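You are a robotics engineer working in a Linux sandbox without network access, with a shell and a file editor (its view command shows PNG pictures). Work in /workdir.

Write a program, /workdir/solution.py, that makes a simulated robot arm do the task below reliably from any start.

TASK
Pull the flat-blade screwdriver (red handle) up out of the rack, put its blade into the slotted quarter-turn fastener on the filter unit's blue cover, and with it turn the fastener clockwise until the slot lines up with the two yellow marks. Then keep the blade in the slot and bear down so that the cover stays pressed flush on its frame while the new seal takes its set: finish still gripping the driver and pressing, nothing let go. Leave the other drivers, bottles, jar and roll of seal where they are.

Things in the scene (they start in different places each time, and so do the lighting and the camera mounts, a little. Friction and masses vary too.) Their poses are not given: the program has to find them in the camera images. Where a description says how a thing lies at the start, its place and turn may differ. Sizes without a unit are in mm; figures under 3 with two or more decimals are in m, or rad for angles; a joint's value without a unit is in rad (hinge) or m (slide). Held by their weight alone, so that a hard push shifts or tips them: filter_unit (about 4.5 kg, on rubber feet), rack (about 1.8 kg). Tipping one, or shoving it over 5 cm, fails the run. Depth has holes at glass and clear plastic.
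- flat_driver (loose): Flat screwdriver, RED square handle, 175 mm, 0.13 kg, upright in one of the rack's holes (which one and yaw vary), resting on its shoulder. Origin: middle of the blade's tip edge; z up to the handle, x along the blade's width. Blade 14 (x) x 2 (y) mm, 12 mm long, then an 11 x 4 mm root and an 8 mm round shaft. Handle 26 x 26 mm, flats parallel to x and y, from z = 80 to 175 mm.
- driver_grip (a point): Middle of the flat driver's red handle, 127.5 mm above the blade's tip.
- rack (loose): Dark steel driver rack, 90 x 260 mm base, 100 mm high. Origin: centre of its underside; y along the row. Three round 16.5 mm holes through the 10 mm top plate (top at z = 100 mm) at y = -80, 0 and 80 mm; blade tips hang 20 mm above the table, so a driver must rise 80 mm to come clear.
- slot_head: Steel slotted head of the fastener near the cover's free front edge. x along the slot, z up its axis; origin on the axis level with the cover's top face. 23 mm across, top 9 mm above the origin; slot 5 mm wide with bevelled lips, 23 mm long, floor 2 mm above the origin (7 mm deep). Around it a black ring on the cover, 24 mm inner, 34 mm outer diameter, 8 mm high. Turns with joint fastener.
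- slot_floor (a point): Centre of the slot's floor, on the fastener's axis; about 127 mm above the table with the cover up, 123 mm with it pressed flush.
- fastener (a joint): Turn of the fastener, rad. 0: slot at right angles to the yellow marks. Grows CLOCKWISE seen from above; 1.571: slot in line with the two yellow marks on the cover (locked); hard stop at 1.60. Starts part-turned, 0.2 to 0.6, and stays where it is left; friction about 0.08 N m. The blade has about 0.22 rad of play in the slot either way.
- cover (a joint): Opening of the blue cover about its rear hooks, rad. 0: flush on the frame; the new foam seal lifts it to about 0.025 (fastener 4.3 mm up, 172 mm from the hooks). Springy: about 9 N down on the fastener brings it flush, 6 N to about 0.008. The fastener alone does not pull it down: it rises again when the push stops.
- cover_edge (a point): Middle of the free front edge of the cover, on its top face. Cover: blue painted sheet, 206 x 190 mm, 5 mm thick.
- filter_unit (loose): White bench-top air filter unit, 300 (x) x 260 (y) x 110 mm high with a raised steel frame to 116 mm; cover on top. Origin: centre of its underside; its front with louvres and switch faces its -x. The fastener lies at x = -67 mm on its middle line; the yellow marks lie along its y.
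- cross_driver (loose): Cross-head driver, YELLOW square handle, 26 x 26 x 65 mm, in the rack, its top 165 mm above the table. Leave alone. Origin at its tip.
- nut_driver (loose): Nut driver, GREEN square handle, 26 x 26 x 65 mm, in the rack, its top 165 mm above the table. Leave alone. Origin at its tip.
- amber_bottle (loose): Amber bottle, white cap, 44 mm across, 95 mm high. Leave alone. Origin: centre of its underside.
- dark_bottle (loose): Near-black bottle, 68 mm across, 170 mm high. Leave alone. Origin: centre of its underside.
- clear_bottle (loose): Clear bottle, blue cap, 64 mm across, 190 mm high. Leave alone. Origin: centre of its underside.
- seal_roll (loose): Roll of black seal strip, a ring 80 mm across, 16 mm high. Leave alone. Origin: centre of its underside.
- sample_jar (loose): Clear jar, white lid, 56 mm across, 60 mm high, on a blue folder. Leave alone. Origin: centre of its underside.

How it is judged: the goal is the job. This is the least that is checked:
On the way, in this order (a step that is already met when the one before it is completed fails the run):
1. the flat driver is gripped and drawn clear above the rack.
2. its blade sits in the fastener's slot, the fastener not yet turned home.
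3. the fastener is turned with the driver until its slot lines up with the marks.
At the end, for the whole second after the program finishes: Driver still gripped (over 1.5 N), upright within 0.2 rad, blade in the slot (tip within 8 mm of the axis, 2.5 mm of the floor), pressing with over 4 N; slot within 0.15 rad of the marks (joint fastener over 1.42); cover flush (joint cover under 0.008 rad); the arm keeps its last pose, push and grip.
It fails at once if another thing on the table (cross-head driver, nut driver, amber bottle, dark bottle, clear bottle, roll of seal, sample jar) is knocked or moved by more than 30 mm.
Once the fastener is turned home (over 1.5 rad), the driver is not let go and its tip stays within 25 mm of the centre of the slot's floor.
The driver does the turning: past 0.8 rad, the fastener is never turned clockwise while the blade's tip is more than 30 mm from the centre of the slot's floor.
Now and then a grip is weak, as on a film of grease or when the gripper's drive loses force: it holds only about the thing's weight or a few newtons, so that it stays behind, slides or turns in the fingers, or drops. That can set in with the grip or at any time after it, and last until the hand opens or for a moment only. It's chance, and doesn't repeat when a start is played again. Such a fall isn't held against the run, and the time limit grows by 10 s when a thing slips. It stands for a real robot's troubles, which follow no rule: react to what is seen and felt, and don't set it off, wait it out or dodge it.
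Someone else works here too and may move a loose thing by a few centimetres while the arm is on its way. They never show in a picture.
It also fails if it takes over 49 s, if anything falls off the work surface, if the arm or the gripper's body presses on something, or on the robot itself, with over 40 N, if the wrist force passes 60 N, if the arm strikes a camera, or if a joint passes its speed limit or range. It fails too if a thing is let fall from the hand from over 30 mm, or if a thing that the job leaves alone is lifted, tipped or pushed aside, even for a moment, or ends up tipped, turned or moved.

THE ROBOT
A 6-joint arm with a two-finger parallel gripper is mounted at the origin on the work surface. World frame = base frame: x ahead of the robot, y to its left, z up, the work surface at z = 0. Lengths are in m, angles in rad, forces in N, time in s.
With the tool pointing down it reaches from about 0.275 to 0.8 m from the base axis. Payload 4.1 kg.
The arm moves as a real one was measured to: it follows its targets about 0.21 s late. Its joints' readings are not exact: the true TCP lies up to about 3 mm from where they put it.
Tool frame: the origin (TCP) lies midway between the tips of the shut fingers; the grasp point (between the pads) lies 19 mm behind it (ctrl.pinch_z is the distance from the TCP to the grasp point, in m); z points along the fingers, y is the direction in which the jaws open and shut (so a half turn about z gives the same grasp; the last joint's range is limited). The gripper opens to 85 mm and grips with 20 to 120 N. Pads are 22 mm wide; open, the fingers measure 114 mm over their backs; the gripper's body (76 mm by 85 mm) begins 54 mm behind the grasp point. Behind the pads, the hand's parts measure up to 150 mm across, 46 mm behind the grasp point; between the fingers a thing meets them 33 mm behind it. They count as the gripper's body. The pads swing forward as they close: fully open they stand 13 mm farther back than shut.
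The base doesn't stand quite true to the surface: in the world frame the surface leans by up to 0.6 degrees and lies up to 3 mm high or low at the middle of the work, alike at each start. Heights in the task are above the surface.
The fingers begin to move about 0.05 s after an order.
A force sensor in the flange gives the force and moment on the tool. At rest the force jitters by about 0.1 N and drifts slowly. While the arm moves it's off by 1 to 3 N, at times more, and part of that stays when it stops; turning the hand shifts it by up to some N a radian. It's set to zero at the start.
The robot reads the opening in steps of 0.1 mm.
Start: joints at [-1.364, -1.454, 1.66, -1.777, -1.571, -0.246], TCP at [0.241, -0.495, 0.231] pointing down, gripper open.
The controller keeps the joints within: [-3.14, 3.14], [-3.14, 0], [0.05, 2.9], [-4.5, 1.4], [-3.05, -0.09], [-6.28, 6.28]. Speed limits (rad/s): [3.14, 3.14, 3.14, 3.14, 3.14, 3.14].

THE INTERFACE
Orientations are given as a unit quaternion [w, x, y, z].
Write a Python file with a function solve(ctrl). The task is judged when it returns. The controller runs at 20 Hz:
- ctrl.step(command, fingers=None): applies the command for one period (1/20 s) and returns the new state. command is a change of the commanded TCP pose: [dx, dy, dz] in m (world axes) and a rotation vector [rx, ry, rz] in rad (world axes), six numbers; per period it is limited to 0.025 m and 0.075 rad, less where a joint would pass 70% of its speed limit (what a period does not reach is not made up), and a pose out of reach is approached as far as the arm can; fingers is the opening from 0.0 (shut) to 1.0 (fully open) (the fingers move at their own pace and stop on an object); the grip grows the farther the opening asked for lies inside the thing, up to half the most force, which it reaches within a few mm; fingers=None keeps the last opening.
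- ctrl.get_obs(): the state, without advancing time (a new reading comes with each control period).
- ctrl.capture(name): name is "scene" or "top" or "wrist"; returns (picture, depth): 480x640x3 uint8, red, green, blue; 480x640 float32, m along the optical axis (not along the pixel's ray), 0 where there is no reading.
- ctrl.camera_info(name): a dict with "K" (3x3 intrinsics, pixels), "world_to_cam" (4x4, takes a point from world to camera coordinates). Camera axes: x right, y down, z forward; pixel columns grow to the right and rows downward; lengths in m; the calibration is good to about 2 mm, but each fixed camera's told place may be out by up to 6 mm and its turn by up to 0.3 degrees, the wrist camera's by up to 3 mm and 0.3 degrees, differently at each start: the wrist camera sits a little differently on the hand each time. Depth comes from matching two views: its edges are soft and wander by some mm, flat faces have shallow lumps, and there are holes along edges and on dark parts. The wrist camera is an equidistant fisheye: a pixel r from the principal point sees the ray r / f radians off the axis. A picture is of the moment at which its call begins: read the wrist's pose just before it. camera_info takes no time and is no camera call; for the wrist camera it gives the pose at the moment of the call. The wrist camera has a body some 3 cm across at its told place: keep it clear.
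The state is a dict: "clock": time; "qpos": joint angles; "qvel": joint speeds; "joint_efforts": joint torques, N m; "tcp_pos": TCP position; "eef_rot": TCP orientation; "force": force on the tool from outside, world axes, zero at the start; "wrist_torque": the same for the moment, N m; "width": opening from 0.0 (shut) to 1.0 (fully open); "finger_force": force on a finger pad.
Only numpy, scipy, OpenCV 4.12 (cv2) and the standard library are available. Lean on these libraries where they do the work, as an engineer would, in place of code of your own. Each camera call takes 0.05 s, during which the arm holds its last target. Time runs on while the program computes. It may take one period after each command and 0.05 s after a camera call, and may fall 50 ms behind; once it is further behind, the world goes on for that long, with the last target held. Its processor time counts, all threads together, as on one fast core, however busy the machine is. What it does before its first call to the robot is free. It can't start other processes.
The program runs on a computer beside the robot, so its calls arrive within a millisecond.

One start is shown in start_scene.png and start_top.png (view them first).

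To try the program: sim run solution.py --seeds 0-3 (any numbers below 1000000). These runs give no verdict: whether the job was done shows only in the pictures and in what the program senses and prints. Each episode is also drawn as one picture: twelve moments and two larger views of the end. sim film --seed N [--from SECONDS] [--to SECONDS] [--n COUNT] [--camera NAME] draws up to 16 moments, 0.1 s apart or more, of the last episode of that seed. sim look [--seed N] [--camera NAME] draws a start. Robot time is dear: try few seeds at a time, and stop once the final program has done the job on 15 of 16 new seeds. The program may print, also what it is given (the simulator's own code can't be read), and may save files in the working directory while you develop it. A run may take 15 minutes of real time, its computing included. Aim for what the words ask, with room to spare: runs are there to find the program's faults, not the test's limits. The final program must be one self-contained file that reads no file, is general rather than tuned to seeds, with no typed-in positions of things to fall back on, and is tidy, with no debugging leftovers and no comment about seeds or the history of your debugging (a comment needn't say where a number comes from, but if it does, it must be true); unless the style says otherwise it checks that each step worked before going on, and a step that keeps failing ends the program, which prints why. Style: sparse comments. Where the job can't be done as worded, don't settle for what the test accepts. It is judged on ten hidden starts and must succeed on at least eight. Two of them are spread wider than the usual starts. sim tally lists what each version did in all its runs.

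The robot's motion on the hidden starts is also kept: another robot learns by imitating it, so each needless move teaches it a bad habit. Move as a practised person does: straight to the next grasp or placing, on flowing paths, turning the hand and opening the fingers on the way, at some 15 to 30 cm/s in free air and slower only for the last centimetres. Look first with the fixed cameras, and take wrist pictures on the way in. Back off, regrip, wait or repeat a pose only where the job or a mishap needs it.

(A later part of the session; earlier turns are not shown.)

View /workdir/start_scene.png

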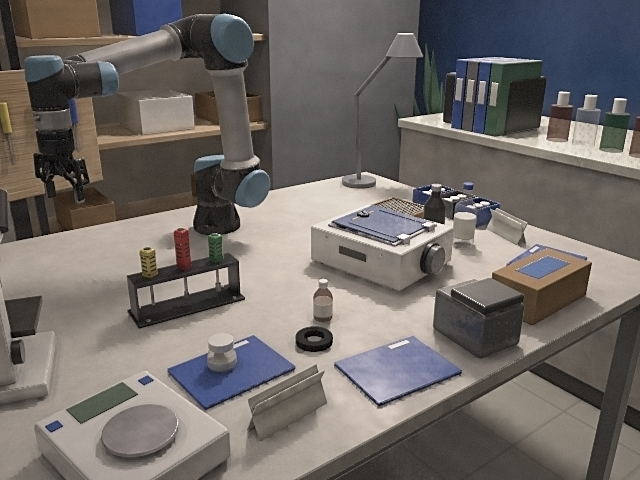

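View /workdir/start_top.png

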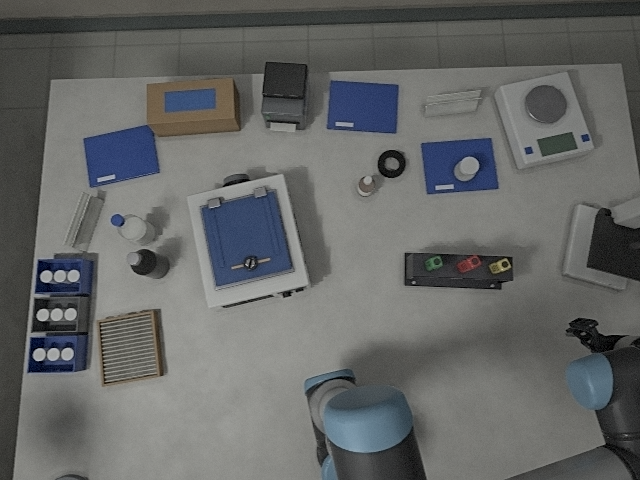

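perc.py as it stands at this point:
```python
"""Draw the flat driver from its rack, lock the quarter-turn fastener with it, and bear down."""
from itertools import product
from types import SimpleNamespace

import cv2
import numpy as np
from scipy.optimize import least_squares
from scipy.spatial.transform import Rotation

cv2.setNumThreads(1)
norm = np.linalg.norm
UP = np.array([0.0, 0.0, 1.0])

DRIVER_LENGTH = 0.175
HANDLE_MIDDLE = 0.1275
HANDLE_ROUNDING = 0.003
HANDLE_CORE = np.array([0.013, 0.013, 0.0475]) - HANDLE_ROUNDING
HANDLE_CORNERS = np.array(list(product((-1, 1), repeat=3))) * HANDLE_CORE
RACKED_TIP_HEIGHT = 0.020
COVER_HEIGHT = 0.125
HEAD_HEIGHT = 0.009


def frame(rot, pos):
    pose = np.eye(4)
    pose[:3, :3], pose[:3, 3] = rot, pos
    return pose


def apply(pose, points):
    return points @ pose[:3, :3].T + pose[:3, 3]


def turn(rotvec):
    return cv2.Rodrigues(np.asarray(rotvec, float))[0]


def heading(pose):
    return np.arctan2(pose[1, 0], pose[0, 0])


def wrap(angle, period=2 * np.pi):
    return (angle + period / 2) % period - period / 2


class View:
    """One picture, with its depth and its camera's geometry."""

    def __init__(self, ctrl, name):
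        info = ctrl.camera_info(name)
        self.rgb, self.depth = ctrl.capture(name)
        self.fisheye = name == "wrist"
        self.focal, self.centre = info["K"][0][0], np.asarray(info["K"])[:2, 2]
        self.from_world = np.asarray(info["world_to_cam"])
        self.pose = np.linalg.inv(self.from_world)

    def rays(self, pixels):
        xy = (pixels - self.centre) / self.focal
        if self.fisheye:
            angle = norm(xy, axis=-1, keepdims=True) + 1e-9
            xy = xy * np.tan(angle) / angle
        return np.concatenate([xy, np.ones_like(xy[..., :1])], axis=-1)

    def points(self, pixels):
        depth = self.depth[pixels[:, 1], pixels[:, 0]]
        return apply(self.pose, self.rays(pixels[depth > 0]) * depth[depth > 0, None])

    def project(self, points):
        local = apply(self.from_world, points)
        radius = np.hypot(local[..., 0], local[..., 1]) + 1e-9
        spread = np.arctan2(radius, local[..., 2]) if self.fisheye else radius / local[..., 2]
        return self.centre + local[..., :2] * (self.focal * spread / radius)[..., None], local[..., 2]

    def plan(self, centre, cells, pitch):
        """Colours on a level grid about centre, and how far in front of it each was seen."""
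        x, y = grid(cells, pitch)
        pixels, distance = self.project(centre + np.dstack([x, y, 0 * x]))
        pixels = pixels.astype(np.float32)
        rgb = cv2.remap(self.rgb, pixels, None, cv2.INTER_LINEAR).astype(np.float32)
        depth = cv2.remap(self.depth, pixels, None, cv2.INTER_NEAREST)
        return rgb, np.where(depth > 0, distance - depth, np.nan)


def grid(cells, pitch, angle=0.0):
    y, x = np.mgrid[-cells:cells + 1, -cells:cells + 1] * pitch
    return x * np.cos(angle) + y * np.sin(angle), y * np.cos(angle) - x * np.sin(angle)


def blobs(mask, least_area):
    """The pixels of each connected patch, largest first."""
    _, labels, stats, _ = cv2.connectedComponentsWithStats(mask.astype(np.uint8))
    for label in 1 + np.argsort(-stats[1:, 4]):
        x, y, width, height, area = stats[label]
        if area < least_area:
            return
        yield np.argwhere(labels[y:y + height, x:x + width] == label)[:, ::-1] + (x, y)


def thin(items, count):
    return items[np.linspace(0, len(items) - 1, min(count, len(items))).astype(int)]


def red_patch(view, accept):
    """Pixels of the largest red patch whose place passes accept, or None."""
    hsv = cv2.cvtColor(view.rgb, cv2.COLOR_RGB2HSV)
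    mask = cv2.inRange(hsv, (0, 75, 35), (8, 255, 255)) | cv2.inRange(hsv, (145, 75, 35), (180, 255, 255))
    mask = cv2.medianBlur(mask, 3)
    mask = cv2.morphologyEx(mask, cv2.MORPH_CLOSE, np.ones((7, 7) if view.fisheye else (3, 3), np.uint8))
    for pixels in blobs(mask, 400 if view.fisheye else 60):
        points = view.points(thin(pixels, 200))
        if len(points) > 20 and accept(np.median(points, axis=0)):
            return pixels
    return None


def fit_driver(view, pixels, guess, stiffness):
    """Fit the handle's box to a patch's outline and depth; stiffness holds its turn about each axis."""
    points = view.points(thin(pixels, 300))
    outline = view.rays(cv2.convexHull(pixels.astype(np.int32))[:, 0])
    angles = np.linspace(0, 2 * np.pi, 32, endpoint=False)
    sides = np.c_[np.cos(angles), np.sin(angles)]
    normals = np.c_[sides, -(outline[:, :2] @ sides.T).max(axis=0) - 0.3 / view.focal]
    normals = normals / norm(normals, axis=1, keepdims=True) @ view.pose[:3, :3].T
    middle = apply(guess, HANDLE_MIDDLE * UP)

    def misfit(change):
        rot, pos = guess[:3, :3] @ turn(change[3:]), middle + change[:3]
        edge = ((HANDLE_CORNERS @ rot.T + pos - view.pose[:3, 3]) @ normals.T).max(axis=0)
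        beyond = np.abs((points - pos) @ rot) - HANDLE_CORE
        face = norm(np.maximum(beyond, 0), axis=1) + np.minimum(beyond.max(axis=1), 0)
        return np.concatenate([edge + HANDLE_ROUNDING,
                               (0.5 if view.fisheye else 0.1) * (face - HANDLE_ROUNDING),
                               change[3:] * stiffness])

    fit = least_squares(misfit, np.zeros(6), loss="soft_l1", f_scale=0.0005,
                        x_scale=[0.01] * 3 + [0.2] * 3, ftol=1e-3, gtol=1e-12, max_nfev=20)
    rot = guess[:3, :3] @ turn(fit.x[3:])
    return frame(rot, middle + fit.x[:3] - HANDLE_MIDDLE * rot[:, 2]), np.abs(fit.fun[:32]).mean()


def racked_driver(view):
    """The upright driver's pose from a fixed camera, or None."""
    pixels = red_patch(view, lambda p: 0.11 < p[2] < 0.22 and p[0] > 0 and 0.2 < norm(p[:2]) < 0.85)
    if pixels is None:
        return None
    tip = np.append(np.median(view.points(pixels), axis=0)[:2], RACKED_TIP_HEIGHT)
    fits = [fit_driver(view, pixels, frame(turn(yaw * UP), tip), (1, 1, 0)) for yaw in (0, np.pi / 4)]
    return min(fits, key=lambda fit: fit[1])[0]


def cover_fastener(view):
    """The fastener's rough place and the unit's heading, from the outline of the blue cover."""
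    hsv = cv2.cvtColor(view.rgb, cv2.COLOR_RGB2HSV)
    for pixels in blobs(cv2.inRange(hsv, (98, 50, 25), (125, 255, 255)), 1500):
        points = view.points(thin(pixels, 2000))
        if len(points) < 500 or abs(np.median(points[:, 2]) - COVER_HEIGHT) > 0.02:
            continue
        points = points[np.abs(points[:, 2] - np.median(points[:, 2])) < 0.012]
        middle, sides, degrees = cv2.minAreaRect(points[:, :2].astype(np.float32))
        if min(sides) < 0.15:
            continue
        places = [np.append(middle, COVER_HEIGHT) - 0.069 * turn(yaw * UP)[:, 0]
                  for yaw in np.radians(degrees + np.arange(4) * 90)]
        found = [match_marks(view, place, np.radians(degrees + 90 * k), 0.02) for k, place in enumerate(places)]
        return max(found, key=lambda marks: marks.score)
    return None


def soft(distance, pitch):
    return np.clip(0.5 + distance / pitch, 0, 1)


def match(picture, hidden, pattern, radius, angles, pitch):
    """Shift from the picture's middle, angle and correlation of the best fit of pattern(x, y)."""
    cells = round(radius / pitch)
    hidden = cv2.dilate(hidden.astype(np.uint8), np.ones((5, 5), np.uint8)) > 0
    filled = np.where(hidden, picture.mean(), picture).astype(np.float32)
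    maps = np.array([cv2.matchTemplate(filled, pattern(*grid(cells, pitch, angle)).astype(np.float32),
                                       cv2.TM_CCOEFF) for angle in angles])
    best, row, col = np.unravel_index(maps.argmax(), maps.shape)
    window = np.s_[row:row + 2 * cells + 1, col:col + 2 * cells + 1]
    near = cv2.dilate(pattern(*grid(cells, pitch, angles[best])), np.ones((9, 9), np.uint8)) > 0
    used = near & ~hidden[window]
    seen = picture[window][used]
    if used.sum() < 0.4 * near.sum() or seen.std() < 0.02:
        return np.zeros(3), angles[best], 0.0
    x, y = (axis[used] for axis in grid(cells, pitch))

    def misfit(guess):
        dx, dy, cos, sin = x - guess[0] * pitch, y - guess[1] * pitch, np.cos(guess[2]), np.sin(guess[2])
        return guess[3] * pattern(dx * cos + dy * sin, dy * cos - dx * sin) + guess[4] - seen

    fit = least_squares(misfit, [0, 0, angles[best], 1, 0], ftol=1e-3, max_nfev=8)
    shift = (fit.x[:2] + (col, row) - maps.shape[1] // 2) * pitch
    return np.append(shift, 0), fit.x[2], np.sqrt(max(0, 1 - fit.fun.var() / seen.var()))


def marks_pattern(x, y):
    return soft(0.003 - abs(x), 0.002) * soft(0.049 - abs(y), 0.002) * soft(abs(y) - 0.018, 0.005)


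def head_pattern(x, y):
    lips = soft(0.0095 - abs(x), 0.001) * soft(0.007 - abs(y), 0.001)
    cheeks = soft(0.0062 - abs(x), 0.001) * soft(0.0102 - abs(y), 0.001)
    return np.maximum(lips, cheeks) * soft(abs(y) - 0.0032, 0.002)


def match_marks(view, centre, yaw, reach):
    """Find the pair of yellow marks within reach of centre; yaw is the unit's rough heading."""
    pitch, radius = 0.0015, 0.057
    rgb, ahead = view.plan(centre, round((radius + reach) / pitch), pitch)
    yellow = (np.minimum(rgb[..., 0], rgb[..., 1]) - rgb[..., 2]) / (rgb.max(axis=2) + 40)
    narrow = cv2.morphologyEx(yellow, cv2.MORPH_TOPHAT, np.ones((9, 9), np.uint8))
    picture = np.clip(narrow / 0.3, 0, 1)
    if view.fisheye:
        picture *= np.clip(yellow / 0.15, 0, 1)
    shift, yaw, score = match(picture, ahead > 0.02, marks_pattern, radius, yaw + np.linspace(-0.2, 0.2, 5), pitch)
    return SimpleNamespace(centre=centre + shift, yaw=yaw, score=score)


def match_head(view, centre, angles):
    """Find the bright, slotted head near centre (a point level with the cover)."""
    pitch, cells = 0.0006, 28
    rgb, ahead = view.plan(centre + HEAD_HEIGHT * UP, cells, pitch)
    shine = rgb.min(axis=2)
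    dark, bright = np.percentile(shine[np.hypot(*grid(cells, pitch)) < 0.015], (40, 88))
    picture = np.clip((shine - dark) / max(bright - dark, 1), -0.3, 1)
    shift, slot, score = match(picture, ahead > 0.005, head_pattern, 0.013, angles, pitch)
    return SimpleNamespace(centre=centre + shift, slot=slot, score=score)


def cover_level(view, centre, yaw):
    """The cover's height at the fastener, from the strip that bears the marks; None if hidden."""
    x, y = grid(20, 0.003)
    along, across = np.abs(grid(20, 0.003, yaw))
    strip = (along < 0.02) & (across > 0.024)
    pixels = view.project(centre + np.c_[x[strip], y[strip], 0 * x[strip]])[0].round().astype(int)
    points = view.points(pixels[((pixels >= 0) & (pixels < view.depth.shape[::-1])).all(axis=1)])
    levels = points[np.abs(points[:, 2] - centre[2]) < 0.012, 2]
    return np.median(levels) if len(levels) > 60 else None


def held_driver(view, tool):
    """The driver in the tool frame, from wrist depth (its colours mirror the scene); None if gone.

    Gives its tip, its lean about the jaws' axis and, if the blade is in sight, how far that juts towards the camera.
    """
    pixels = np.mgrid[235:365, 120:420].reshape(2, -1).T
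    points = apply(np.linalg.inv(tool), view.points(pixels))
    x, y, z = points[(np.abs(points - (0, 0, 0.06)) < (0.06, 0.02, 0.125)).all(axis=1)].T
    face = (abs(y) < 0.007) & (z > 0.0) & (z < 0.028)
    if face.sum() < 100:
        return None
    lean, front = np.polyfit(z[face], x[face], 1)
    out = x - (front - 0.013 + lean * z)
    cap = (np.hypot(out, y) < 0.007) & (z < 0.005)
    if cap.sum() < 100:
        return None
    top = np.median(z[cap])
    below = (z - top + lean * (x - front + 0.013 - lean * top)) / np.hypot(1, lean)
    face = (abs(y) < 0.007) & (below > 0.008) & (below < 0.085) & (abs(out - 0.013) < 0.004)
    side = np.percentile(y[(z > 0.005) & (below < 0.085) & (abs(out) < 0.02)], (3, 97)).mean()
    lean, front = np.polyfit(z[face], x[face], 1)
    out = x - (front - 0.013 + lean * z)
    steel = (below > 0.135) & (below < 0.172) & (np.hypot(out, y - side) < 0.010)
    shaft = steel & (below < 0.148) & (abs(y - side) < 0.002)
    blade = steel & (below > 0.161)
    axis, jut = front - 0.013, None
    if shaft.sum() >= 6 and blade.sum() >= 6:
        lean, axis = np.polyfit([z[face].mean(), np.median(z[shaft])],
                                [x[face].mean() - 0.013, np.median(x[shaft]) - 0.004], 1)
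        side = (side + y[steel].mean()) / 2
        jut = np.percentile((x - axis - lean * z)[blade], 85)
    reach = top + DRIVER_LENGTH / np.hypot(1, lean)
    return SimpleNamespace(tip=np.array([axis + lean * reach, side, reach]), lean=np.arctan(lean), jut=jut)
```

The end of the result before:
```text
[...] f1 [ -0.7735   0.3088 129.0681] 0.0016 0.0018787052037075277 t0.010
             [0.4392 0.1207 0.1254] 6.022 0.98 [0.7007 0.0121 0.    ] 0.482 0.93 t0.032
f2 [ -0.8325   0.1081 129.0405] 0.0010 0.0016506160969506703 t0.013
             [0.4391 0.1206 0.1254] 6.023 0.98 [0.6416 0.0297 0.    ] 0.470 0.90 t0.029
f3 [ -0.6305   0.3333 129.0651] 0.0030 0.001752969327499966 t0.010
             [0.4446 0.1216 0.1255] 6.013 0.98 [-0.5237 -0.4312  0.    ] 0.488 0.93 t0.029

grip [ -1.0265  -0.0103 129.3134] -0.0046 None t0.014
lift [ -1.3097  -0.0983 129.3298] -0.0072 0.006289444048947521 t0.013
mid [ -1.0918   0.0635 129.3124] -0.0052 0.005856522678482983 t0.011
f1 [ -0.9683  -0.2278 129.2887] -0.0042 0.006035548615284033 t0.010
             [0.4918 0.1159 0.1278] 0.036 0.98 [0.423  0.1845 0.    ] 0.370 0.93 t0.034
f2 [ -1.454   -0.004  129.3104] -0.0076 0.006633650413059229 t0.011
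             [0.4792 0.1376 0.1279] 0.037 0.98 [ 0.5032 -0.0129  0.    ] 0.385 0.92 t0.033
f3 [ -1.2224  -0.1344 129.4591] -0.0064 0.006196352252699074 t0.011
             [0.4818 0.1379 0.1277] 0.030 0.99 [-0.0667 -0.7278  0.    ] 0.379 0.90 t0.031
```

```bash
cd /workdir; cat > ctl.py <<'E'


class Failure(Exception):
    pass


class Mishap(Exception):
    pass


def capped(vector, limit):
    return vector * min(1.0, limit / (norm(vector) + 1e-12))


def beyond(vector, slack):
    return vector - capped(vector, slack)


def rotvec(rot):
    return Rotation.from_matrix(rot).as_rotvec()


def hand_down(yaw):
    return turn(yaw * UP) @ FLIP


class Arm:
    """Steers the tool towards goals that may change each period, within speed and acceleration limits."""

    def __init__(self, ctrl):
        self.ctrl = ctrl
        self.wrenches = deque(maxlen=8)
        self.zero = np.zeros(6)
        self.opening = None
        self.read(ctrl.get_obs())
        self.plan, self.sent = self.pose.copy(), self.pose.copy()
        self.velocity = np.zeros(6)

    def read(self, obs):
        self.clock = obs["clock"]
        self.pose = tool_pose(obs)
        self.width = obs["width"] * STROKE
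        self.squeeze = obs["finger_force"]
        self.wrenches.append(np.r_[obs["force"], obs["wrist_torque"]])

    def tare(self):
        self.zero = np.median(self.wrenches, axis=0)

    def wrench(self, samples=1):
        return np.mean(list(self.wrenches)[-samples:], axis=0) - self.zero

    def halt(self):
        self.plan, self.velocity = self.pose.copy(), np.zeros(6)

    def step(self):
        move = capped(self.plan[:3, 3] - self.sent[:3, 3], 0.024)
        spin = rotvec(self.plan[:3, :3] @ self.sent[:3, :3].T)
        # The last joint also has to undo the base's swing.
        spin = capped(spin, min(0.072, 0.105 - norm(move[:2]) / max(norm(self.sent[:2, 3]), 0.27)))
        self.sent = frame(turn(spin) @ self.sent[:3, :3], self.sent[:3, 3] + move)
        self.read(self.ctrl.step(np.r_[move, spin], None if self.opening is None else self.opening / STROKE))

    def steer(self, goal, flat=0.27, vertical=0.2, spin=1.0):
        dt = min(self.ctrl.get_obs()["clock"] - self.clock + PERIOD, 2 * PERIOD)
        gap = np.r_[goal[:3, 3] - self.plan[:3, 3], rotvec(goal[:3, :3] @ self.plan[:3, :3].T)]
        for part, top_speed, accel in ((np.s_[:2], flat, 0.6), (np.s_[2:3], vertical, 0.7), (np.s_[3:], spin, 3.5)):
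            brake = 0.7 * accel
            speed = min(top_speed, np.sqrt(2 * brake * norm(gap[part]) + (brake * dt / 2) ** 2) - brake * dt / 2)
            self.velocity[part] += capped(capped(gap[part] / dt, speed) - self.velocity[part], accel * dt)
        self.plan = frame(turn(self.velocity[3:] * dt) @ self.plan[:3, :3], self.plan[:3, 3] + self.velocity[:3] * dt)
        self.step()

    def near(self, goal, distance, angle=0.03):
        return (norm(goal[:3, 3] - self.pose[:3, 3]) < distance
                and norm(rotvec(goal[:3, :3] @ self.pose[:3, :3].T)) < angle)

    def during(self, seconds, trouble):
        """Iterate until the caller breaks off; running out of time is a mishap."""
        deadline = self.clock + seconds
        while self.clock < deadline:
            yield
        raise Mishap(trouble)


def tool_pose(obs):
    return frame(Rotation.from_quat(obs["eef_rot"], scalar_first=True).as_matrix(), obs["tcp_pos"])


class Fastener:
    """Tracks the fastener, along with the wrist camera's mounting error, which turns with the hand."""

    def __init__(self, marks):
        self.state = np.r_[marks.centre[:2], 0, 0]
        self.covariance = np.diag([0.02, 0.02, 0.003, 0.003]) ** 2
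        self.level, self.yaw = marks.centre[2], marks.yaw
        self.turns = deque([START_TURN], maxlen=5)
        self.seen_at = -np.inf

    @property
    def turned(self):
        return np.median(self.turns)

    def centre(self, tool):
        return np.append(self.sensitivity(tool) @ self.state, self.level)

    @staticmethod
    def sensitivity(tool):
        return np.c_[np.eye(2), tool[:2, :2]]

    def update(self, view, tool, clock, turns):
        """Take in a wrist picture, trying the slot at these turns; gives the turn seen, or None."""
        expected = self.centre(tool)
        marks = match_marks(view, expected, self.yaw, 0.06)
        level = cover_level(view, marks.centre, marks.yaw) if marks.score > 0.85 else None
        if level is None:
            return None
        sight = marks.centre - view.pose[:3, 3]
        centre = marks.centre + sight * (level - marks.centre[2]) / sight[2]
        head = match_head(view, centre, marks.yaw - np.asarray(turns))
        clear = head.score > 0.75 and norm(head.centre - centre) < 0.0025
        if clear:
            centre = (centre + head.centre) / 2
        surprise = (centre - expected)[:2]
        self.covariance[:2, :2] += np.eye(2) * (0.02 if norm(surprise) > 0.004 else 0.0004) ** 2
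        h = self.sensitivity(tool)
        gain = self.covariance @ h.T @ np.linalg.inv(h @ self.covariance @ h.T + np.eye(2) * 0.0004 ** 2)
        self.state += gain @ surprise
        self.covariance -= gain @ h @ self.covariance
        self.level, self.yaw, self.seen_at = level, marks.yaw, clock
        print('  F %.2f'%clock,(centre*1000).round(1),(surprise*1000).round(1),(self.state[2:]*1000).round(1),'yaw %.3f sc %.2f turn %.3f sc %.2f'%(marks.yaw,marks.score,marks.yaw-head.slot,head.score),((head.centre-centre)*2000).round(1)) #DBG
        return marks.yaw - head.slot if clear else None


class Job:
    def __init__(self, ctrl):
        self.ctrl = ctrl
        self.arm = Arm(ctrl)
        self.looked_at = -np.inf
        self.holds = deque(maxlen=8)
        self.juts = []
        self.racked = self.fastener = None

    def run(self):
        self.attempt(self.survey)
        self.attempt(self.pick)
        self.attempt(self.insert)
        self.attempt(self.lock)
        self.attempt(self.bear_down)

    @staticmethod
    def attempt(step, tries=3):
        for _ in range(tries):
            try:
                return step()
            except Mishap as mishap:
                reason = f"{step.__name__}: {mishap}"
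                print(reason)
        raise Failure(reason)

    def glance(self, interval):
        """A wrist view with the tool's pose, if the last one is that old."""
        if self.arm.clock - self.looked_at < interval - 0.01:
            return None
        obs = self.ctrl.get_obs()
        self.looked_at = obs["clock"]
        return View(self.ctrl, "wrist"), tool_pose(obs)

    def survey(self):
        view = View(self.ctrl, "top")
        self.racked, marks = racked_driver(view), cover_fastener(view)
        if self.racked is None:
            raise Mishap("no red handle in sight")
        if marks is None or marks.score < 0.5:
            raise Mishap("no blue cover with yellow marks in sight")
        self.fastener = Fastener(marks)

    def pick(self):
        self.reach()
        self.grip()
        self.draw()

    def track_racked(self, view):
        middle = apply(self.racked, HANDLE_MIDDLE * UP)
        pixels = red_patch(view, lambda p: norm(p[:2] - middle[:2]) < 0.1 and abs(p[2] - middle[2]) < 0.07)
        if pixels is None:
            return False
        guess = self.racked.copy()
        guess[:2, 3] += beyond(np.median(view.points(pixels), axis=0)[:2] - middle[:2], 0.008)
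        pose, misfit = fit_driver(view, pixels, guess, (1, 1, 0))
        print('  R %.2f'%self.arm.clock,(pose[:3,3]*1000).round(1),'%.3f e %.2f'%(heading(pose),misfit*1000),(self.arm.pose[:3,3]*1000).round()) #DBG
        if misfit < 0.0012:
            self.racked = pose
        return misfit < 0.0012

    def reach(self):
        arm = self.arm
        arm.opening = 0.06
        yaw = heading(arm.pose)
        yaw += 0.3 * wrap(self.fastener.yaw - START_TURN - yaw, np.pi)
        seen_at = -np.inf
        for _ in arm.during(8, "could not get round the handle"):
            top = apply(self.racked, DRIVER_LENGTH * UP)
            yaw += wrap(heading(self.racked) - yaw, np.pi / 2)
            grasp = frame(hand_down(yaw), top - GRASP_DEPTH * UP)
            off = norm(top[:2] - arm.plan[:2, 3]) + 0.03 * abs(wrap(yaw - heading(arm.plan)))
            clearance = GRASP_DEPTH + 0.045
            goal = grasp.copy()
            goal[2, 3] += np.interp(off, (0.008, 0.015, 0.08), (0, GRASP_DEPTH + 0.015, clearance))
            if arm.clock - seen_at > 0.7:
                goal[2, 3] = max(goal[2, 3], top[2] + 0.025)
            arm.steer(goal, vertical=0.13)
            if arm.pose[2, 3] > top[2] + 0.01:
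                arm.tare()
            elif arm.wrench()[2] > 8:
                self.back_off(0.03)
                raise Mishap("the fingers met something")
            if arm.near(grasp, 0.002):
                return
            look = self.glance(0.2) if norm(top[:2] - arm.pose[:2, 3]) < 0.17 else None
            if look and self.track_racked(look[0]):
                seen_at = arm.clock

    def back_off(self, rise):
        arm = self.arm
        arm.halt()
        goal = frame(arm.pose[:3, :3], arm.pose[:3, 3] + rise * UP)
        arm.plan[2, 3] += rise / 3
        for _ in arm.during(2, "could not back off"):
            arm.steer(goal)
            if arm.near(goal, rise / 3):
                return

    def grip(self):
        arm = self.arm
        arm.opening = 0.0
        for _ in arm.during(0.8, "no firm grip on the handle"):
            width = arm.width
            arm.step()
            if arm.squeeze > FIRM_GRIP and abs(arm.width - width) < 0.0003:
                break
        if abs(arm.width - 0.026) > 0.003:
            raise Mishap("the fingers are not on the handle's flats")
        self.holds.clear()
        self.juts.clear()
        self.track_held(*self.glance(0))

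    def track_held(self, view, tool):
        hold = held_driver(view, tool)
        if hold is None:
            raise Mishap("the driver is not in the hand")
        print('  H %.2f'%self.arm.clock,(hold.tip*1000).round(1),'lean %.3f'%hold.lean,hold.jut and round(hold.jut*1000,1),'sq %.0f'%self.arm.squeeze) #DBG
        if self.holds and norm(hold.tip - self.tip) > 0.002:
            self.holds.clear()
        self.holds.append(hold)
        return hold

    @property
    def tip(self):
        """The blade's tip in the tool frame."""
        return np.median([hold.tip for hold in self.holds], axis=0)

    def draw(self):
        """Lift straight up the line on which the driver hung before the fingers centred it."""
        arm = self.arm
        arm.tare()
        first = self.tip
        goal = arm.plan.copy()
        jaws = goal[:3, 1]
        goal[:3, 3] += jaws * np.clip(jaws @ (self.racked[:3, 3] - apply(goal, first)), -0.004, 0.004)
        start = goal[2, 3]
        goal[2, 3] += CARRY_HEIGHT - RACKED_TIP_HEIGHT
        for _ in arm.during(4, "the driver did not come clear"):
            arm.steer(goal, vertical=0.16)
            if arm.pose[2, 3] - start - (self.tip - first)[2] > 0.078:
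                return
            look = self.glance(0.3)
            if look:
                self.track_held(*look)

    def holding(self, tip, turned):
        """The tool pose that holds the driver upright, its blade at this turn and its tip at this offset from the fastener."""
        across = np.pi / 2 if self.juts and np.median(self.juts) < 0.004 else 0.0
        yaw = heading(self.arm.plan)
        yaw += wrap(self.fastener.yaw - turned + across - yaw, np.pi)
        lean = np.median([hold.lean for hold in self.holds])
        pose = frame(hand_down(yaw) @ turn((0, -beyond(lean, 0.01), 0)), np.zeros(3))
        pose[:3, 3] = self.fastener.centre(pose) + tip - apply(pose, self.tip)
        return pose

    def side_force(self):
        """The force across the tip, from the wrist's moment, whose bias counts for less than the force's."""
        moment = self.arm.wrench(2)[3:]
        return np.array([-moment[1], moment[0], 0]) / (SENSOR_TO_TCP + self.tip[2])

    def carry(self):
        arm, fastener = self.arm, self.fastener
        for _ in arm.during(8, "could not line the blade up with the slot"):
            goal = self.holding(HEAD_HEIGHT * UP, fastener.turned)
            if len(self.juts) < 2:
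                goal[:3, :3] = arm.plan[:3, :3]
            height = arm.pose[2, 3] - goal[2, 3]
            off, behind = (norm(goal[:2, 3] - pose[:2, 3]) + 0.02 * abs(wrap(heading(goal) - heading(pose)))
                           for pose in (arm.plan, arm.pose))
            sure = arm.clock - fastener.seen_at < 0.5 and len(fastener.turns) > 2 and len(self.juts) > 1
            if sure and behind < 0.0015 and height < 0.008:
                return
            rise = np.interp(off, (0.002, 0.006, 0.12), (0.003, 0.015, CARRY_HEIGHT - fastener.level - HEAD_HEIGHT))
            goal[2, 3] += rise if sure else max(rise, 0.04)
            arm.steer(goal)
            look = self.glance(0.2 if behind < 0.03 or len(self.juts) < 2 else 0.3)
            if look:
                hold = self.track_held(*look)
                if hold.jut is not None and height > 0.015:
                    self.juts.append(hold.jut)
                turned = fastener.update(*look, arm.clock, np.linspace(0, 1, 6)) if behind < 0.15 else None
                if turned is not None:
                    fastener.turns.append(turned)

    def insert(self):
        arm, fastener = self.arm, self.fastener
        self.carry()
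        arm.tare()
        self.give = np.zeros(3)
        for _ in arm.during(3, "the blade met nothing"):
            self.give += SIDE_GIVE * beyond(self.side_force(), 0.7)
            arm.steer(self.holding(self.give - 0.015 * UP, fastener.turned), vertical=0.02)
            if arm.wrench(2)[2] > 2:
                break
        arm.plan[2, 3], arm.velocity[2] = arm.pose[2, 3] - 0.001, 0.0
        view, tool = self.glance(0)
        self.track_held(view, tool)
        fastener.update(view, tool, arm.clock, [fastener.turned])
        gap = apply(tool, self.tip) - fastener.centre(tool) - SLOT_FLOOR * UP
        print('seat',gap*1000,arm.clock) #DBG
        if gap[2] > 0.0035 or norm(gap[:2]) > 0.006:
            self.back_off(0.02)
            raise Mishap("the blade missed the slot")

    def lean_on(self, push, turned, spin=0.0):
        """One period with the blade in the slot: hold the push, yield sideways, turn towards turned."""
        arm = self.arm
        self.give = capped(self.give + SIDE_GIVE * beyond(self.side_force(), 1.2), 0.006)
        goal = self.holding(self.give, turned)
        goal[2, 3] = arm.plan[2, 3] + PUSH_GIVE * (arm.wrench()[2] - push)
        arm.steer(goal, flat=0.1, vertical=0.02, spin=spin)

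    def lock(self):
        arm, fastener = self.arm, self.fastener
        start, first = heading(arm.pose), fastener.turned
        for _ in arm.during(6, "the fastener did not reach its stop"):
            blade = first + wrap(start - heading(arm.plan))
            self.lean_on(TURNING_PUSH, min(blade + 0.5, LOCKED + PLAY + 0.15),
                         np.interp(LOCKED + PLAY - blade, (0.05, 0.3), (0.25, 0.9)))
            if blade > LOCKED and arm.wrench()[5] > 0.22:
                break
            look = self.glance(0.35) if blade < LOCKED else None
            if look:
                self.track_held(*look)
                fastener.update(*look, arm.clock, np.linspace(0.2, 1.6, 8))
        self.blade = first + wrap(start - heading(arm.pose))
        arm.plan[:3, :3], arm.velocity[3:] = arm.pose[:3, :3], 0.0
        arm.step()
        turned = fastener.update(*self.glance(0), arm.clock, np.linspace(0.2, 1.6, 8))
        print('locked',turned,self.blade,arm.clock) #DBG

    def bear_down(self):
        arm = self.arm
        for _ in range(50):
            self.lean_on(FINAL_PUSH, self.blade)
        view, tool = self.glance(0)
        self.track_held(view, tool)
        self.fastener.update(view, tool, arm.clock, [LOCKED])


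def solve(ctrl):
    try:
        Job(ctrl).run()
    except Failure as failure:
        print(f"Stopped, job not done. {failure}")
E
python3 - <<'E'
s=open('perc.py').read()
s=s.replace("from itertools","from collections import deque\nfrom itertools")
s=s.replace("UP = np.array([0.0, 0.0, 1.0])\n","UP = np.array([0.0, 0.0, 1.0])\nFLIP = np.diag([1.0, -1.0, -1.0])\n\nPERIOD = 0.05\nSTROKE = 0.085\nSENSOR_TO_TCP = 0.17\n")
s=s.replace("HEAD_HEIGHT = 0.009\n","""HEAD_HEIGHT = 0.009
SLOT_FLOOR = 0.002
START_TURN = 0.4
LOCKED = np.pi / 2
PLAY = 0.22

GRASP_DEPTH = 0.046
CARRY_HEIGHT = 0.20
FIRM_GRIP = 20.0
TURNING_PUSH = 5.0
FINAL_PUSH = 15.0
PUSH_GIVE = 2e-5  # m per N and period
SIDE_GIVE = 3e-5
""")
open('perc.py','w').write(s)
open('work.py','w').write(s+open('ctl.py').read())
E
cat > wrap.txt <<'E'


_solve=solve
class Rec:
    def __init__(s,c): s.c=c;s.log=[];s.pics=[];s.pinch_z=c.pinch_z
    def get_obs(s): return s.c.get_obs()
    def camera_info(s,n): return s.c.camera_info(n)
    def capture(s,n):
        o=s.c.get_obs();i=s.c.camera_info(n);r=s.c.capture(n);s.pics.append((n,o,i,*r));return r
    def step(s,cmd,f=None):
        cmd,f=HOOK(s,cmd,f)
        o=s.c.step(cmd,f);s.log.append((cmd,f,o));return o
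def HOOK(s,cmd,f): return cmd,f
def solve(ctrl):
    import pickle,builtins,traceback,time
    global print
    lines=[]
    def print(*a):
        t=' '.join(map(str,a));lines.append(t)
        if not t.startswith('  '): builtins.print('%.2f'%ctrl.get_obs()['clock'],t)
    r=Rec(ctrl)
    try:_solve(r)
    except Exception: builtins.print(traceback.format_exc())
    t=ctrl.get_obs()['clock']
    for _ in range(20): r.step(np.zeros(6))
    r.capture('wrist');r.capture('scene')
    L=[l[2] for l in r.log]
    weak=[round(o['clock'],2) for (c,f,o) in r.log if f==0 and o['finger_force']<30 and o['width']<.34]
    fn='data/r%d.pkl'%(int(r.pics[0][3].astype(int).sum())%100000)
    builtins.print(fn,'T %.2f fz end %.1f -> %.1f sq %.0f'%(t,np.mean([o['force'][2] for o in L[-22:-18]]),np.mean([o['force'][2] for o in L[-4:]]),L[-1]['finger_force']),'weak',weak[:1],weak[-1:],len(weak))
    pickle.dump((r.log,r.pics,lines),open('/workdir/'+fn,'wb'))
E
cat > show.py <<'E'
import pickle,sys,numpy as np
from scipy.spatial.transform import Rotation as R
np.set_printoptions(suppress=True,linewidth=200)
log,pics,lines=pickle.load(open(f'data/r{sys.argv[1]}.pkl','rb'))
a,b,k=(float(sys.argv[2]),float(sys.argv[3]),int(sys.argv[4]))
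for l in lines:
    if not l.startswith('  ') or a<=float(l.split()[1])<=b: print(l)
if k:
  for c,f,o in [l for l in log if a<=l[2]['clock']<=b][::k]:
    M=R.from_quat(o['eef_rot'],scalar_first=True).as_matrix()
    print('%.2f'%o['clock'],'%.1f %.1f %.2f'%tuple(o['tcp_pos']*1000),'y%.3f'%np.arctan2(M[1,0],M[0,0]),'F %.1f %.1f %.1f'%tuple(o['force']),'M %.2f %.2f %.2f'%tuple(o['wrist_torque']),'w%.1f %.0f'%(o['width']*85,o['finger_force']))
E
cat work.py wrap.txt > dev.py; sim run dev.py --seeds 2-3; df -h . | tail -1
```

```text
seed 2: stopped at 25.90 s: the program stopped with an error, or used up its computing time (25.9 s)
  peaks (forces smoothed over 0.04 s; joint_speed as a share of its limit): {'wrist_N': 17.56, 'joint_speed': 0.57}
  printed:
    Traceback (most recent call last):
      File "/workdir/dev.py", line 703, in solve
        pickle.dump((r.log,r.pics,lines),open('/workdir/'+fn,'wb'))
        ~~~~~~~~~~~^^^^^^^^^^^^^^^^^^^^^^^^^^^^^^^^^^^^^^^^^^^^^^^^
    OSError: [Errno 27] File too large
    6.85 seat [-0.20274531 -0.14092195  1.50449421] 6.8
    12.80 lock: the fastener did not reach its stop
    18.80 lock: the fastener did not reach its stop
    24.80 lock: the fastener did not reach its stop
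    24.80 Stopped, job not done. lock: the fastener did not reach its stop
    data/r46224.pkl T 24.80 fz end 5.1 -> 4.9 sq 62 weak [] [] 0
seed 3: stopped at 26.25 s: the program stopped with an error, or used up its computing time (26.25 s)
  peaks (forces smoothed over 0.04 s; joint_speed as a share of its limit): {'wrist_N': 9.58, 'joint_speed': 0.31}; upsets: ['filter_unit was moved 25 mm at 5.7 s']
  printed:
    Traceback (most recent call last):
      File "/workdir/dev.py", line 703, in solve
        pickle.dump((r.log,r.pics,lines),open('/workdir/'+fn,'wb'))
        ~~~~~~~~~~~^^^^^^^^^^^^^^^^^^^^^^^^^^^^^^^^^^^^^^^^^^^^^^^^
    OSError: [Errno 27] File too large
    7.15 seat [0.10647611 0.06559488 1.0778812 ] 7.1
    13.10 lock: the fastener did not reach its stop
    19.10 lock: the fastener did not reach its stop
    25.15 lock: the fastener did not reach its stop
    25.15 Stopped, job not done. lock: the fastener did not reach its stop
    data/r24588.pkl T 25.15 fz end 2.9 -> 2.8 sq 69 weak [5.15] [16.3] 200
seed 2 drawn, picture: /workdir/pics/film_12_2.png
seed 3 drawn, picture: /workdir/pics/film_12_3.png
2 run
/dev/vda        252G  2.1G   80G   3% /
```

```bash
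cd /workdir; python3 - <<'E'
s=open('wrap.txt').read()
s=s.replace("    pickle.dump((r.log,r.pics,lines),open('/workdir/'+fn,'wb'))\n","    pickle.dump((r.log,len(r.pics),lines),open('/workdir/'+fn,'wb'))\n    for k in range(0,min(len(r.pics),80),10): pickle.dump(r.pics[k:k+10],open('/workdir/'+fn+'.%d'%(k//10),'wb'))\n")
open('wrap.txt','w').write(s)
E
rm data/r*; cat work.py wrap.txt | sed 's/self.attempt(self.lock)/self.attempt(self.lock,1)/' > dev.py; sim run dev.py --seeds 2; python3 show.py 46224 0 10 0;  python3 show.py 46224 5.6 10 1 | grep -v '^  '
```

```text
seed 2: ran (15.2 s)
  peaks (forces smoothed over 0.04 s; joint_speed as a share of its limit): {'wrist_N': 5.59, 'joint_speed': 0.57}
  printed:
    6.85 seat [-0.20274531 -0.14092195  1.50449421] 6.8
    12.80 lock: the fastener did not reach its stop
    12.80 Stopped, job not done. lock: the fastener did not reach its stop
    data/r46224.pkl T 12.80 fz end 3.9 -> 4.0 sq 59 weak [] [] 0
seed 2 drawn, picture: /workdir/pics/film_13_2.png
1 run
  R 1.10 [ 370.5 -285.2   18.3] 0.255 e 3.29 [ 341. -341.  238.]
  R 1.30 [ 370.  -284.8   18.3] 0.237 e 0.76 [ 361. -310.  226.]
  R 1.50 [ 369.5 -284.6   18.3] 0.236 e 0.68 [ 370. -292.  219.]
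  R 1.70 [ 369.7 -284.6   18.3] 0.240 e 0.76 [ 370. -286.  202.]
  R 1.90 [ 369.6 -284.6   18.3] 0.245 e 0.80 [ 370. -285.  178.]
  R 2.10 [ 369.5 -284.4   18.2] 0.230 e 0.87 [ 370. -285.  156.]
  H 2.65 [  0.5  -0.  127.4] lean 0.002 None sq 59
  H 2.95 [  0.8   0.2 127.5] lean 0.004 None sq 59
  H 3.25 [ 1.000e-01 -3.000e-01  1.274e+02] lean -0.001 3.0 sq 59
  H 3.50 [ -0.3   0.3 127.3] lean -0.004 2.4 sq 59
  H 3.70 [  0.2   0.4 127.3] lean -0.000 2.2 sq 59
  H 3.90 [1.000e-01 3.000e-01 1.274e+02] lean -0.001 2.3 sq 59
  H 4.10 [ -0.3   0.3 127.4] lean -0.003 2.2 sq 59
  H 4.40 [-0.000e+00  1.000e-01  1.274e+02] lean -0.001 2.3 sq 59
  H 4.70 [  0.    0.3 127.3] lean -0.001 2.3 sq 59
  H 5.00 [  0.5   0.3 127.3] lean 0.003 1.9 sq 59
  H 5.30 [-1.000e-01  5.000e-01  1.273e+02] lean -0.002 2.1 sq 59
  F 5.30 [444.9 122.3 125.5] [-1.5  2.4] [-0.   0.1] yaw 6.017 sc 0.98 turn 0.524 sc 0.92 [-0.4 -0.6  0. ]
  H 5.50 [1.000e-01 3.000e-01 1.273e+02] lean -0.000 2.0 sq 59
  F 5.50 [444.6 121.7 125.3] [-0.3 -0.6] [-0.1 -0.7] yaw 6.019 sc 0.98 turn 0.509 sc 0.93 [-0.1 -0.3  0. ]
  H 5.70 [  0.4   0.3 127.3] lean 0.001 2.1 sq 59
  F 5.70 [444.4 121.3 125.3] [-0.3 -0.6] [-0.3 -1.6] yaw 6.017 sc 0.97 turn 0.489 sc 0.88 [-0.3 -0.1  0. ]
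  H 5.90 [ -0.    0.5 127.3] lean -0.002 2.4 sq 59
  F 5.90 [444.3 121.1 125.5] [-0.1 -0.4] [-0.5 -2. ] yaw 6.019 sc 0.98 turn 0.493 sc 0.89 [-0.4 -0.5  0. ]
  H 6.10 [  0.4   0.3 127.4] lean 0.002 2.0 sq 59
  F 6.10 [444.4 120.9 125.4] [ 0.1 -0.3] [-0.6 -2.1] yaw 6.016 sc 0.98 turn 0.484 sc 0.84 [-0.5 -0.2  0. ]
  H 6.80 [  0.3   0.3 127.3] lean 0.000 7.6 sq 59
  F 6.80 [444.5 121.1 123.9] [0.2 0.1] [-0.6 -2.1] yaw 6.019 sc 0.98 turn 0.491 sc 0.72 [-1.1 -0.2  0. ]
seat [-0.20274531 -0.14092195  1.50449421] 6.8
  H 7.15 [ 1.000e-01 -2.000e-01  1.273e+02] lean -0.000 7.5 sq 59
  F 7.15 [444.5 120.9 123. ] [0.1 0. ] [-0.7 -2. ] yaw 6.017 sc 0.98 turn 0.517 sc 0.71 [-1.3 -0.3  0. ]
  H 7.50 [ -1.    0.2 127.4] lean -0.008 8.2 sq 59
  F 7.50 [444.9 120.  123.5] [ 0.8 -0.5] [-2.2 -1.3] yaw 6.015 sc 0.98 turn 0.527 sc 0.75 [-0.5 -0.4  0. ]
  H 7.85 [1.000e-01 0.000e+00 1.273e+02] lean -0.000 7.0 sq 59
  F 7.85 [445.2 119.2 123.3] [ 0.6 -0.1] [-2.6 -0.7] yaw 6.016 sc 0.98 turn 0.821 sc 0.76 [-0.7  0.2  0. ]
lock: the fastener did not reach its stop
Stopped, job not done. lock: the fastener did not reach its stop
seat [-0.20274531 -0.14092195  1.50449421] 6.8
lock: the fastener did not reach its stop
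Stopped, job not done. lock: the fastener did not reach its stop
5.60 444.8 116.7 301.92 y-2.252 F -1.6 -0.5 -1.2 M 0.11 -0.03 0.04 w25.3 59
5.65 445.0 118.7 301.31 y-2.268 F -1.7 -0.7 -0.8 M 0.09 -0.03 0.04 w25.3 59
5.70 445.0 119.9 299.27 y-2.286 F -1.3 -1.3 0.0 M 0.08 -0.03 0.04 w25.3 59
5.80 445.0 121.0 292.10 y-2.317 F -1.9 -1.3 -1.5 M 0.04 -0.02 0.04 w25.3 59
5.85 445.0 121.2 288.03 y-2.326 F -2.0 -1.7 -0.3 M 0.05 -0.04 0.03 w25.3 59
5.90 445.0 121.3 283.02 y-2.330 F -2.2 -1.2 -1.0 M 0.04 -0.04 0.04 w25.3 59
6.00 444.7 121.3 273.88 y-2.334 F -1.9 -1.3 -2.0 M 0.04 -0.02 0.03 w25.3 59
6.05 444.7 121.3 270.85 y-2.334 F -2.7 -1.0 -1.2 M 0.02 -0.03 0.04 w25.3 59
6.10 444.6 121.2 268.69 y-2.333 F -1.9 -0.9 -1.8 M 0.03 -0.03 0.03 w25.3 59
6.20 444.5 121.1 266.31 y-2.331 F -1.3 -1.2 -1.5 M 0.03 -0.02 0.03 w25.3 59
6.25 444.6 121.1 265.53 y-2.330 F -1.3 -1.8 -1.1 M 0.04 -0.01 0.02 w25.3 59
6.30 444.6 121.0 264.64 y-2.330 F -0.9 -2.1 -1.5 M 0.04 -0.02 0.03 w25.3 59
6.35 444.6 121.0 263.66 y-2.330 F -1.7 -1.3 -1.2 M 0.03 -0.02 0.04 w25.3 59
6.40 444.6 120.9 262.65 y-2.330 F -2.1 -1.5 -1.2 M 0.03 -0.03 0.04 w25.3 59
6.45 444.6 120.9 261.64 y-2.331 F -2.2 -1.3 -0.9 M 0.02 -0.03 0.04 w25.3 59
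6.50 444.6 120.9 260.64 y-2.331 F -2.5 -1.8 -1.6 M 0.03 -0.04 0.05 w25.3 59
6.55 444.6 120.9 259.64 y-2.331 F -1.8 -1.5 -1.3 M 0.03 -0.03 0.04 w25.3 59
6.60 444.6 120.9 258.64 y-2.331 F -2.5 -1.7 -1.4 M 0.03 -0.03 0.05 w25.3 59
6.65 444.6 120.9 257.64 y-2.331 F -2.1 -1.2 -1.4 M 0.02 -0.02 0.03 w25.3 59
6.70 444.6 120.9 256.63 y-2.331 F -1.4 -1.4 -1.6 M 0.04 -0.04 0.04 w25.3 59
6.75 444.6 120.9 255.67 y-2.331 F -1.4 -0.9 0.6 M 0.08 0.11 0.03 w25.3 59
6.80 444.6 120.9 254.77 y-2.331 F -1.6 -1.1 2.2 M 0.10 0.26 0.03 w25.3 59
6.90 444.7 120.9 253.06 y-2.331 F -3.2 -0.8 5.7 M 0.17 0.55 0.03 w25.3 60
6.95 444.6 120.9 252.67 y-2.334 F -2.9 -0.4 5.8 M 0.22 0.46 0.03 w25.3 60
7.00 444.5 120.7 252.88 y-2.344 F -2.2 -0.9 5.7 M 0.26 0.20 0.04 w25.3 60
7.05 444.5 120.5 253.24 y-2.361 F -2.0 -0.7 4.8 M 0.23 -0.01 0.04 w25.3 60
7.10 444.4 120.3 253.55 y-2.384 F -1.9 -0.9 4.4 M 0.15 -0.17 0.05 w25.3 60
7.15 444.3 120.2 253.76 y-2.413 F -0.8 -0.8 4.4 M 0.08 -0.21 0.03 w25.3 59
7.25 444.1 120.0 253.99 y-2.481 F -2.0 -1.3 3.5 M 0.07 -0.33 0.05 w25.3 59
7.30 444.0 119.9 254.08 y-2.514 F -0.6 -0.9 3.4 M 0.20 -0.51 0.06 w25.3 59
7.35 444.0 119.9 254.15 y-2.555 F -1.1 0.5 2.8 M 0.34 -0.70 0.05 w25.3 59
7.40 444.0 119.9 254.19 y-2.600 F -0.4 0.2 2.9 M 0.46 -0.88 0.07 w25.3 59
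7.45 444.0 119.8 254.23 y-2.647 F -0.1 -0.3 2.4 M 0.43 -0.96 0.12 w25.3 59
7.50 443.9 119.8 254.24 y-2.694 F 0.3 -0.3 2.5 M 0.33 -1.10 0.13 w25.3 59
7.60 443.8 119.6 254.25 y-2.782 F 0.9 -0.9 3.0 M 0.10 -1.31 0.13 w25.3 59
7.65 443.9 119.5 254.26 y-2.820 F 0.1 -0.7 2.4 M 0.25 -1.25 0.13 w25.3 59
7.70 444.1 119.3 254.22 y-2.864 F 0.2 0.7 2.2 M 0.54 -1.10 0.12 w25.3 59
7.75 444.2 119.0 254.18 y-2.912 F -0.3 1.1 2.2 M 0.78 -1.00 0.12 w25.3 59
7.80 444.3 118.8 254.16 y-2.960 F -1.0 1.6 3.0 M 0.91 -0.94 0.12 w25.3 59
7.85 444.4 118.6 254.12 y-3.007 F -1.6 1.3 2.8 M 0.95 -0.92 0.13 w25.3 59
7.95 444.4 118.4 254.08 y-3.096 F -1.6 1.3 3.3 M 0.89 -0.94 0.12 w25.3 59
8.00 444.5 118.3 254.06 y-3.135 F -0.8 1.6 3.6 M 0.85 -0.86 0.13 w25.3 59
8.05 444.6 118.1 254.04 y3.104 F -1.3 2.5 3.9 M 0.85 -0.72 0.13 w25.3 59
8.10 444.7 118.0 253.99 y3.057 F -1.3 1.1 4.5 M 0.78 -0.60 0.13 w25.3 59
8.15 444.8 117.9 253.97 y3.009 F -1.9 0.6 3.6 M 0.64 -0.48 0.13 w25.3 59
8.20 444.9 117.8 253.94 y2.964 F -2.2 1.0 3.5 M 0.47 -0.37 0.13 w25.3 59
8.25 444.9 117.8 253.92 y2.922 F -2.9 1.1 3.6 M 0.31 -0.28 0.13 w25.3 59
8.30 444.9 117.7 253.90 y2.884 F -3.1 1.1 3.4 M 0.13 -0.18 0.13 w25.3 59
8.35 445.0 117.7 253.89 y2.849 F -3.3 0.3 3.9 M 0.01 -0.10 0.14 w25.3 59
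8.40 445.0 117.7 253.88 y2.819 F -3.0 -0.0 3.6 M -0.10 -0.03 0.14 w25.3 59
8.45 445.0 117.7 253.86 y2.792 F -2.7 -0.8 3.3 M -0.20 0.03 0.12 w25.3 59
8.50 445.0 117.6 253.85 y2.769 F -3.5 -1.2 3.4 M -0.27 0.07 0.13 w25.3 59
8.55 445.0 117.6 253.84 y2.748 F -3.9 -0.8 3.2 M -0.37 0.12 0.14 w25.3 59
8.60 445.0 117.6 253.83 y2.730 F -3.6 -1.0 3.3 M -0.42 0.16 0.13 w25.3 59
8.65 445.0 117.6 253.81 y2.714 F -3.7 -1.4 3.9 M -0.46 0.20 0.13 w25.3 59
8.70 445.0 117.6 253.80 y2.699 F -4.2 -1.1 3.6 M -0.52 0.22 0.15 w25.3 59
8.75 445.0 117.5 253.79 y2.685 F -3.8 -1.3 3.1 M -0.56 0.26 0.13 w25.3 59
8.80 445.0 117.5 253.77 y2.671 F -3.7 -1.8 4.0 M -0.59 0.28 0.13 w25.3 59
8.85 445.0 117.5 253.77 y2.658 F -4.3 -1.1 4.3 M -0.62 0.29 0.13 w25.3 59
8.90 444.9 117.5 253.75 y2.645 F -3.7 -1.0 3.7 M -0.66 0.31 0.14 w25.3 59
8.95 444.9 117.4 253.75 y2.633 F -4.4 -1.1 3.2 M -0.70 0.32 0.15 w25.3 59
9.00 444.9 117.4 253.75 y2.620 F -4.6 -1.3 4.0 M -0.72 0.33 0.15 w25.3 59
9.05 444.9 117.4 253.75 y2.607 F -4.4 -1.6 4.0 M -0.73 0.34 0.14 w25.3 59
9.10 444.9 117.3 253.74 y2.595 F -4.5 -1.0 4.2 M -0.74 0.34 0.15 w25.3 59
9.15 444.9 117.3 253.73 y2.582 F -4.3 -2.1 3.6 M -0.73 0.35 0.13 w25.3 59
9.20 444.8 117.3 253.74 y2.570 F -4.6 -1.3 3.4 M -0.72 0.35 0.14 w25.3 59
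9.25 444.8 117.2 253.73 y2.557 F -4.2 -1.2 3.4 M -0.72 0.37 0.14 w25.3 59
9.30 444.8 117.2 253.74 y2.545 F -4.5 -1.4 3.8 M -0.70 0.35 0.15 w25.3 59
9.35 444.8 117.2 253.72 y2.533 F -4.1 -0.7 4.4 M -0.69 0.34 0.14 w25.3 59
9.40 444.8 117.1 253.73 y2.524 F -4.7 -0.8 4.1 M -0.66 0.33 0.14 w25.3 59
9.45 444.7 117.1 253.72 y2.517 F -4.6 -1.0 4.1 M -0.61 0.31 0.14 w25.3 59
9.50 444.7 117.1 253.73 y2.513 F -4.4 -1.0 4.0 M -0.57 0.28 0.15 w25.3 59
9.55 444.7 117.0 253.74 y2.510 F -4.7 -0.9 4.1 M -0.51 0.25 0.15 w25.3 59
9.60 444.7 117.0 253.73 y2.508 F -4.5 -0.9 4.1 M -0.46 0.23 0.16 w25.3 59
9.65 444.7 117.0 253.74 y2.507 F -4.4 -0.7 4.4 M -0.42 0.20 0.16 w25.3 59
9.70 444.7 117.0 253.75 y2.506 F -4.3 -0.4 4.3 M -0.39 0.17 0.16 w25.3 59
9.75 444.7 116.9 253.75 y2.505 F -4.2 -0.4 4.5 M -0.35 0.15 0.15 w25.3 59
9.80 444.7 116.9 253.76 y2.505 F -4.1 -0.3 4.3 M -0.32 0.14 0.15 w25.3 59
9.85 444.6 116.9 253.77 y2.505 F -4.3 -0.3 4.2 M -0.30 0.12 0.16 w25.3 59
9.90 444.6 116.9 253.77 y2.505 F -4.2 -0.0 4.1 M -0.29 0.11 0.16 w25.3 59
9.95 444.6 116.9 253.79 y2.505 F -4.2 0.1 3.9 M -0.27 0.10 0.16 w25.3 59
10.00 444.6 116.9 253.79 y2.505 F -4.2 -0.1 4.1 M -0.27 0.08 0.15 w25.3 59
```

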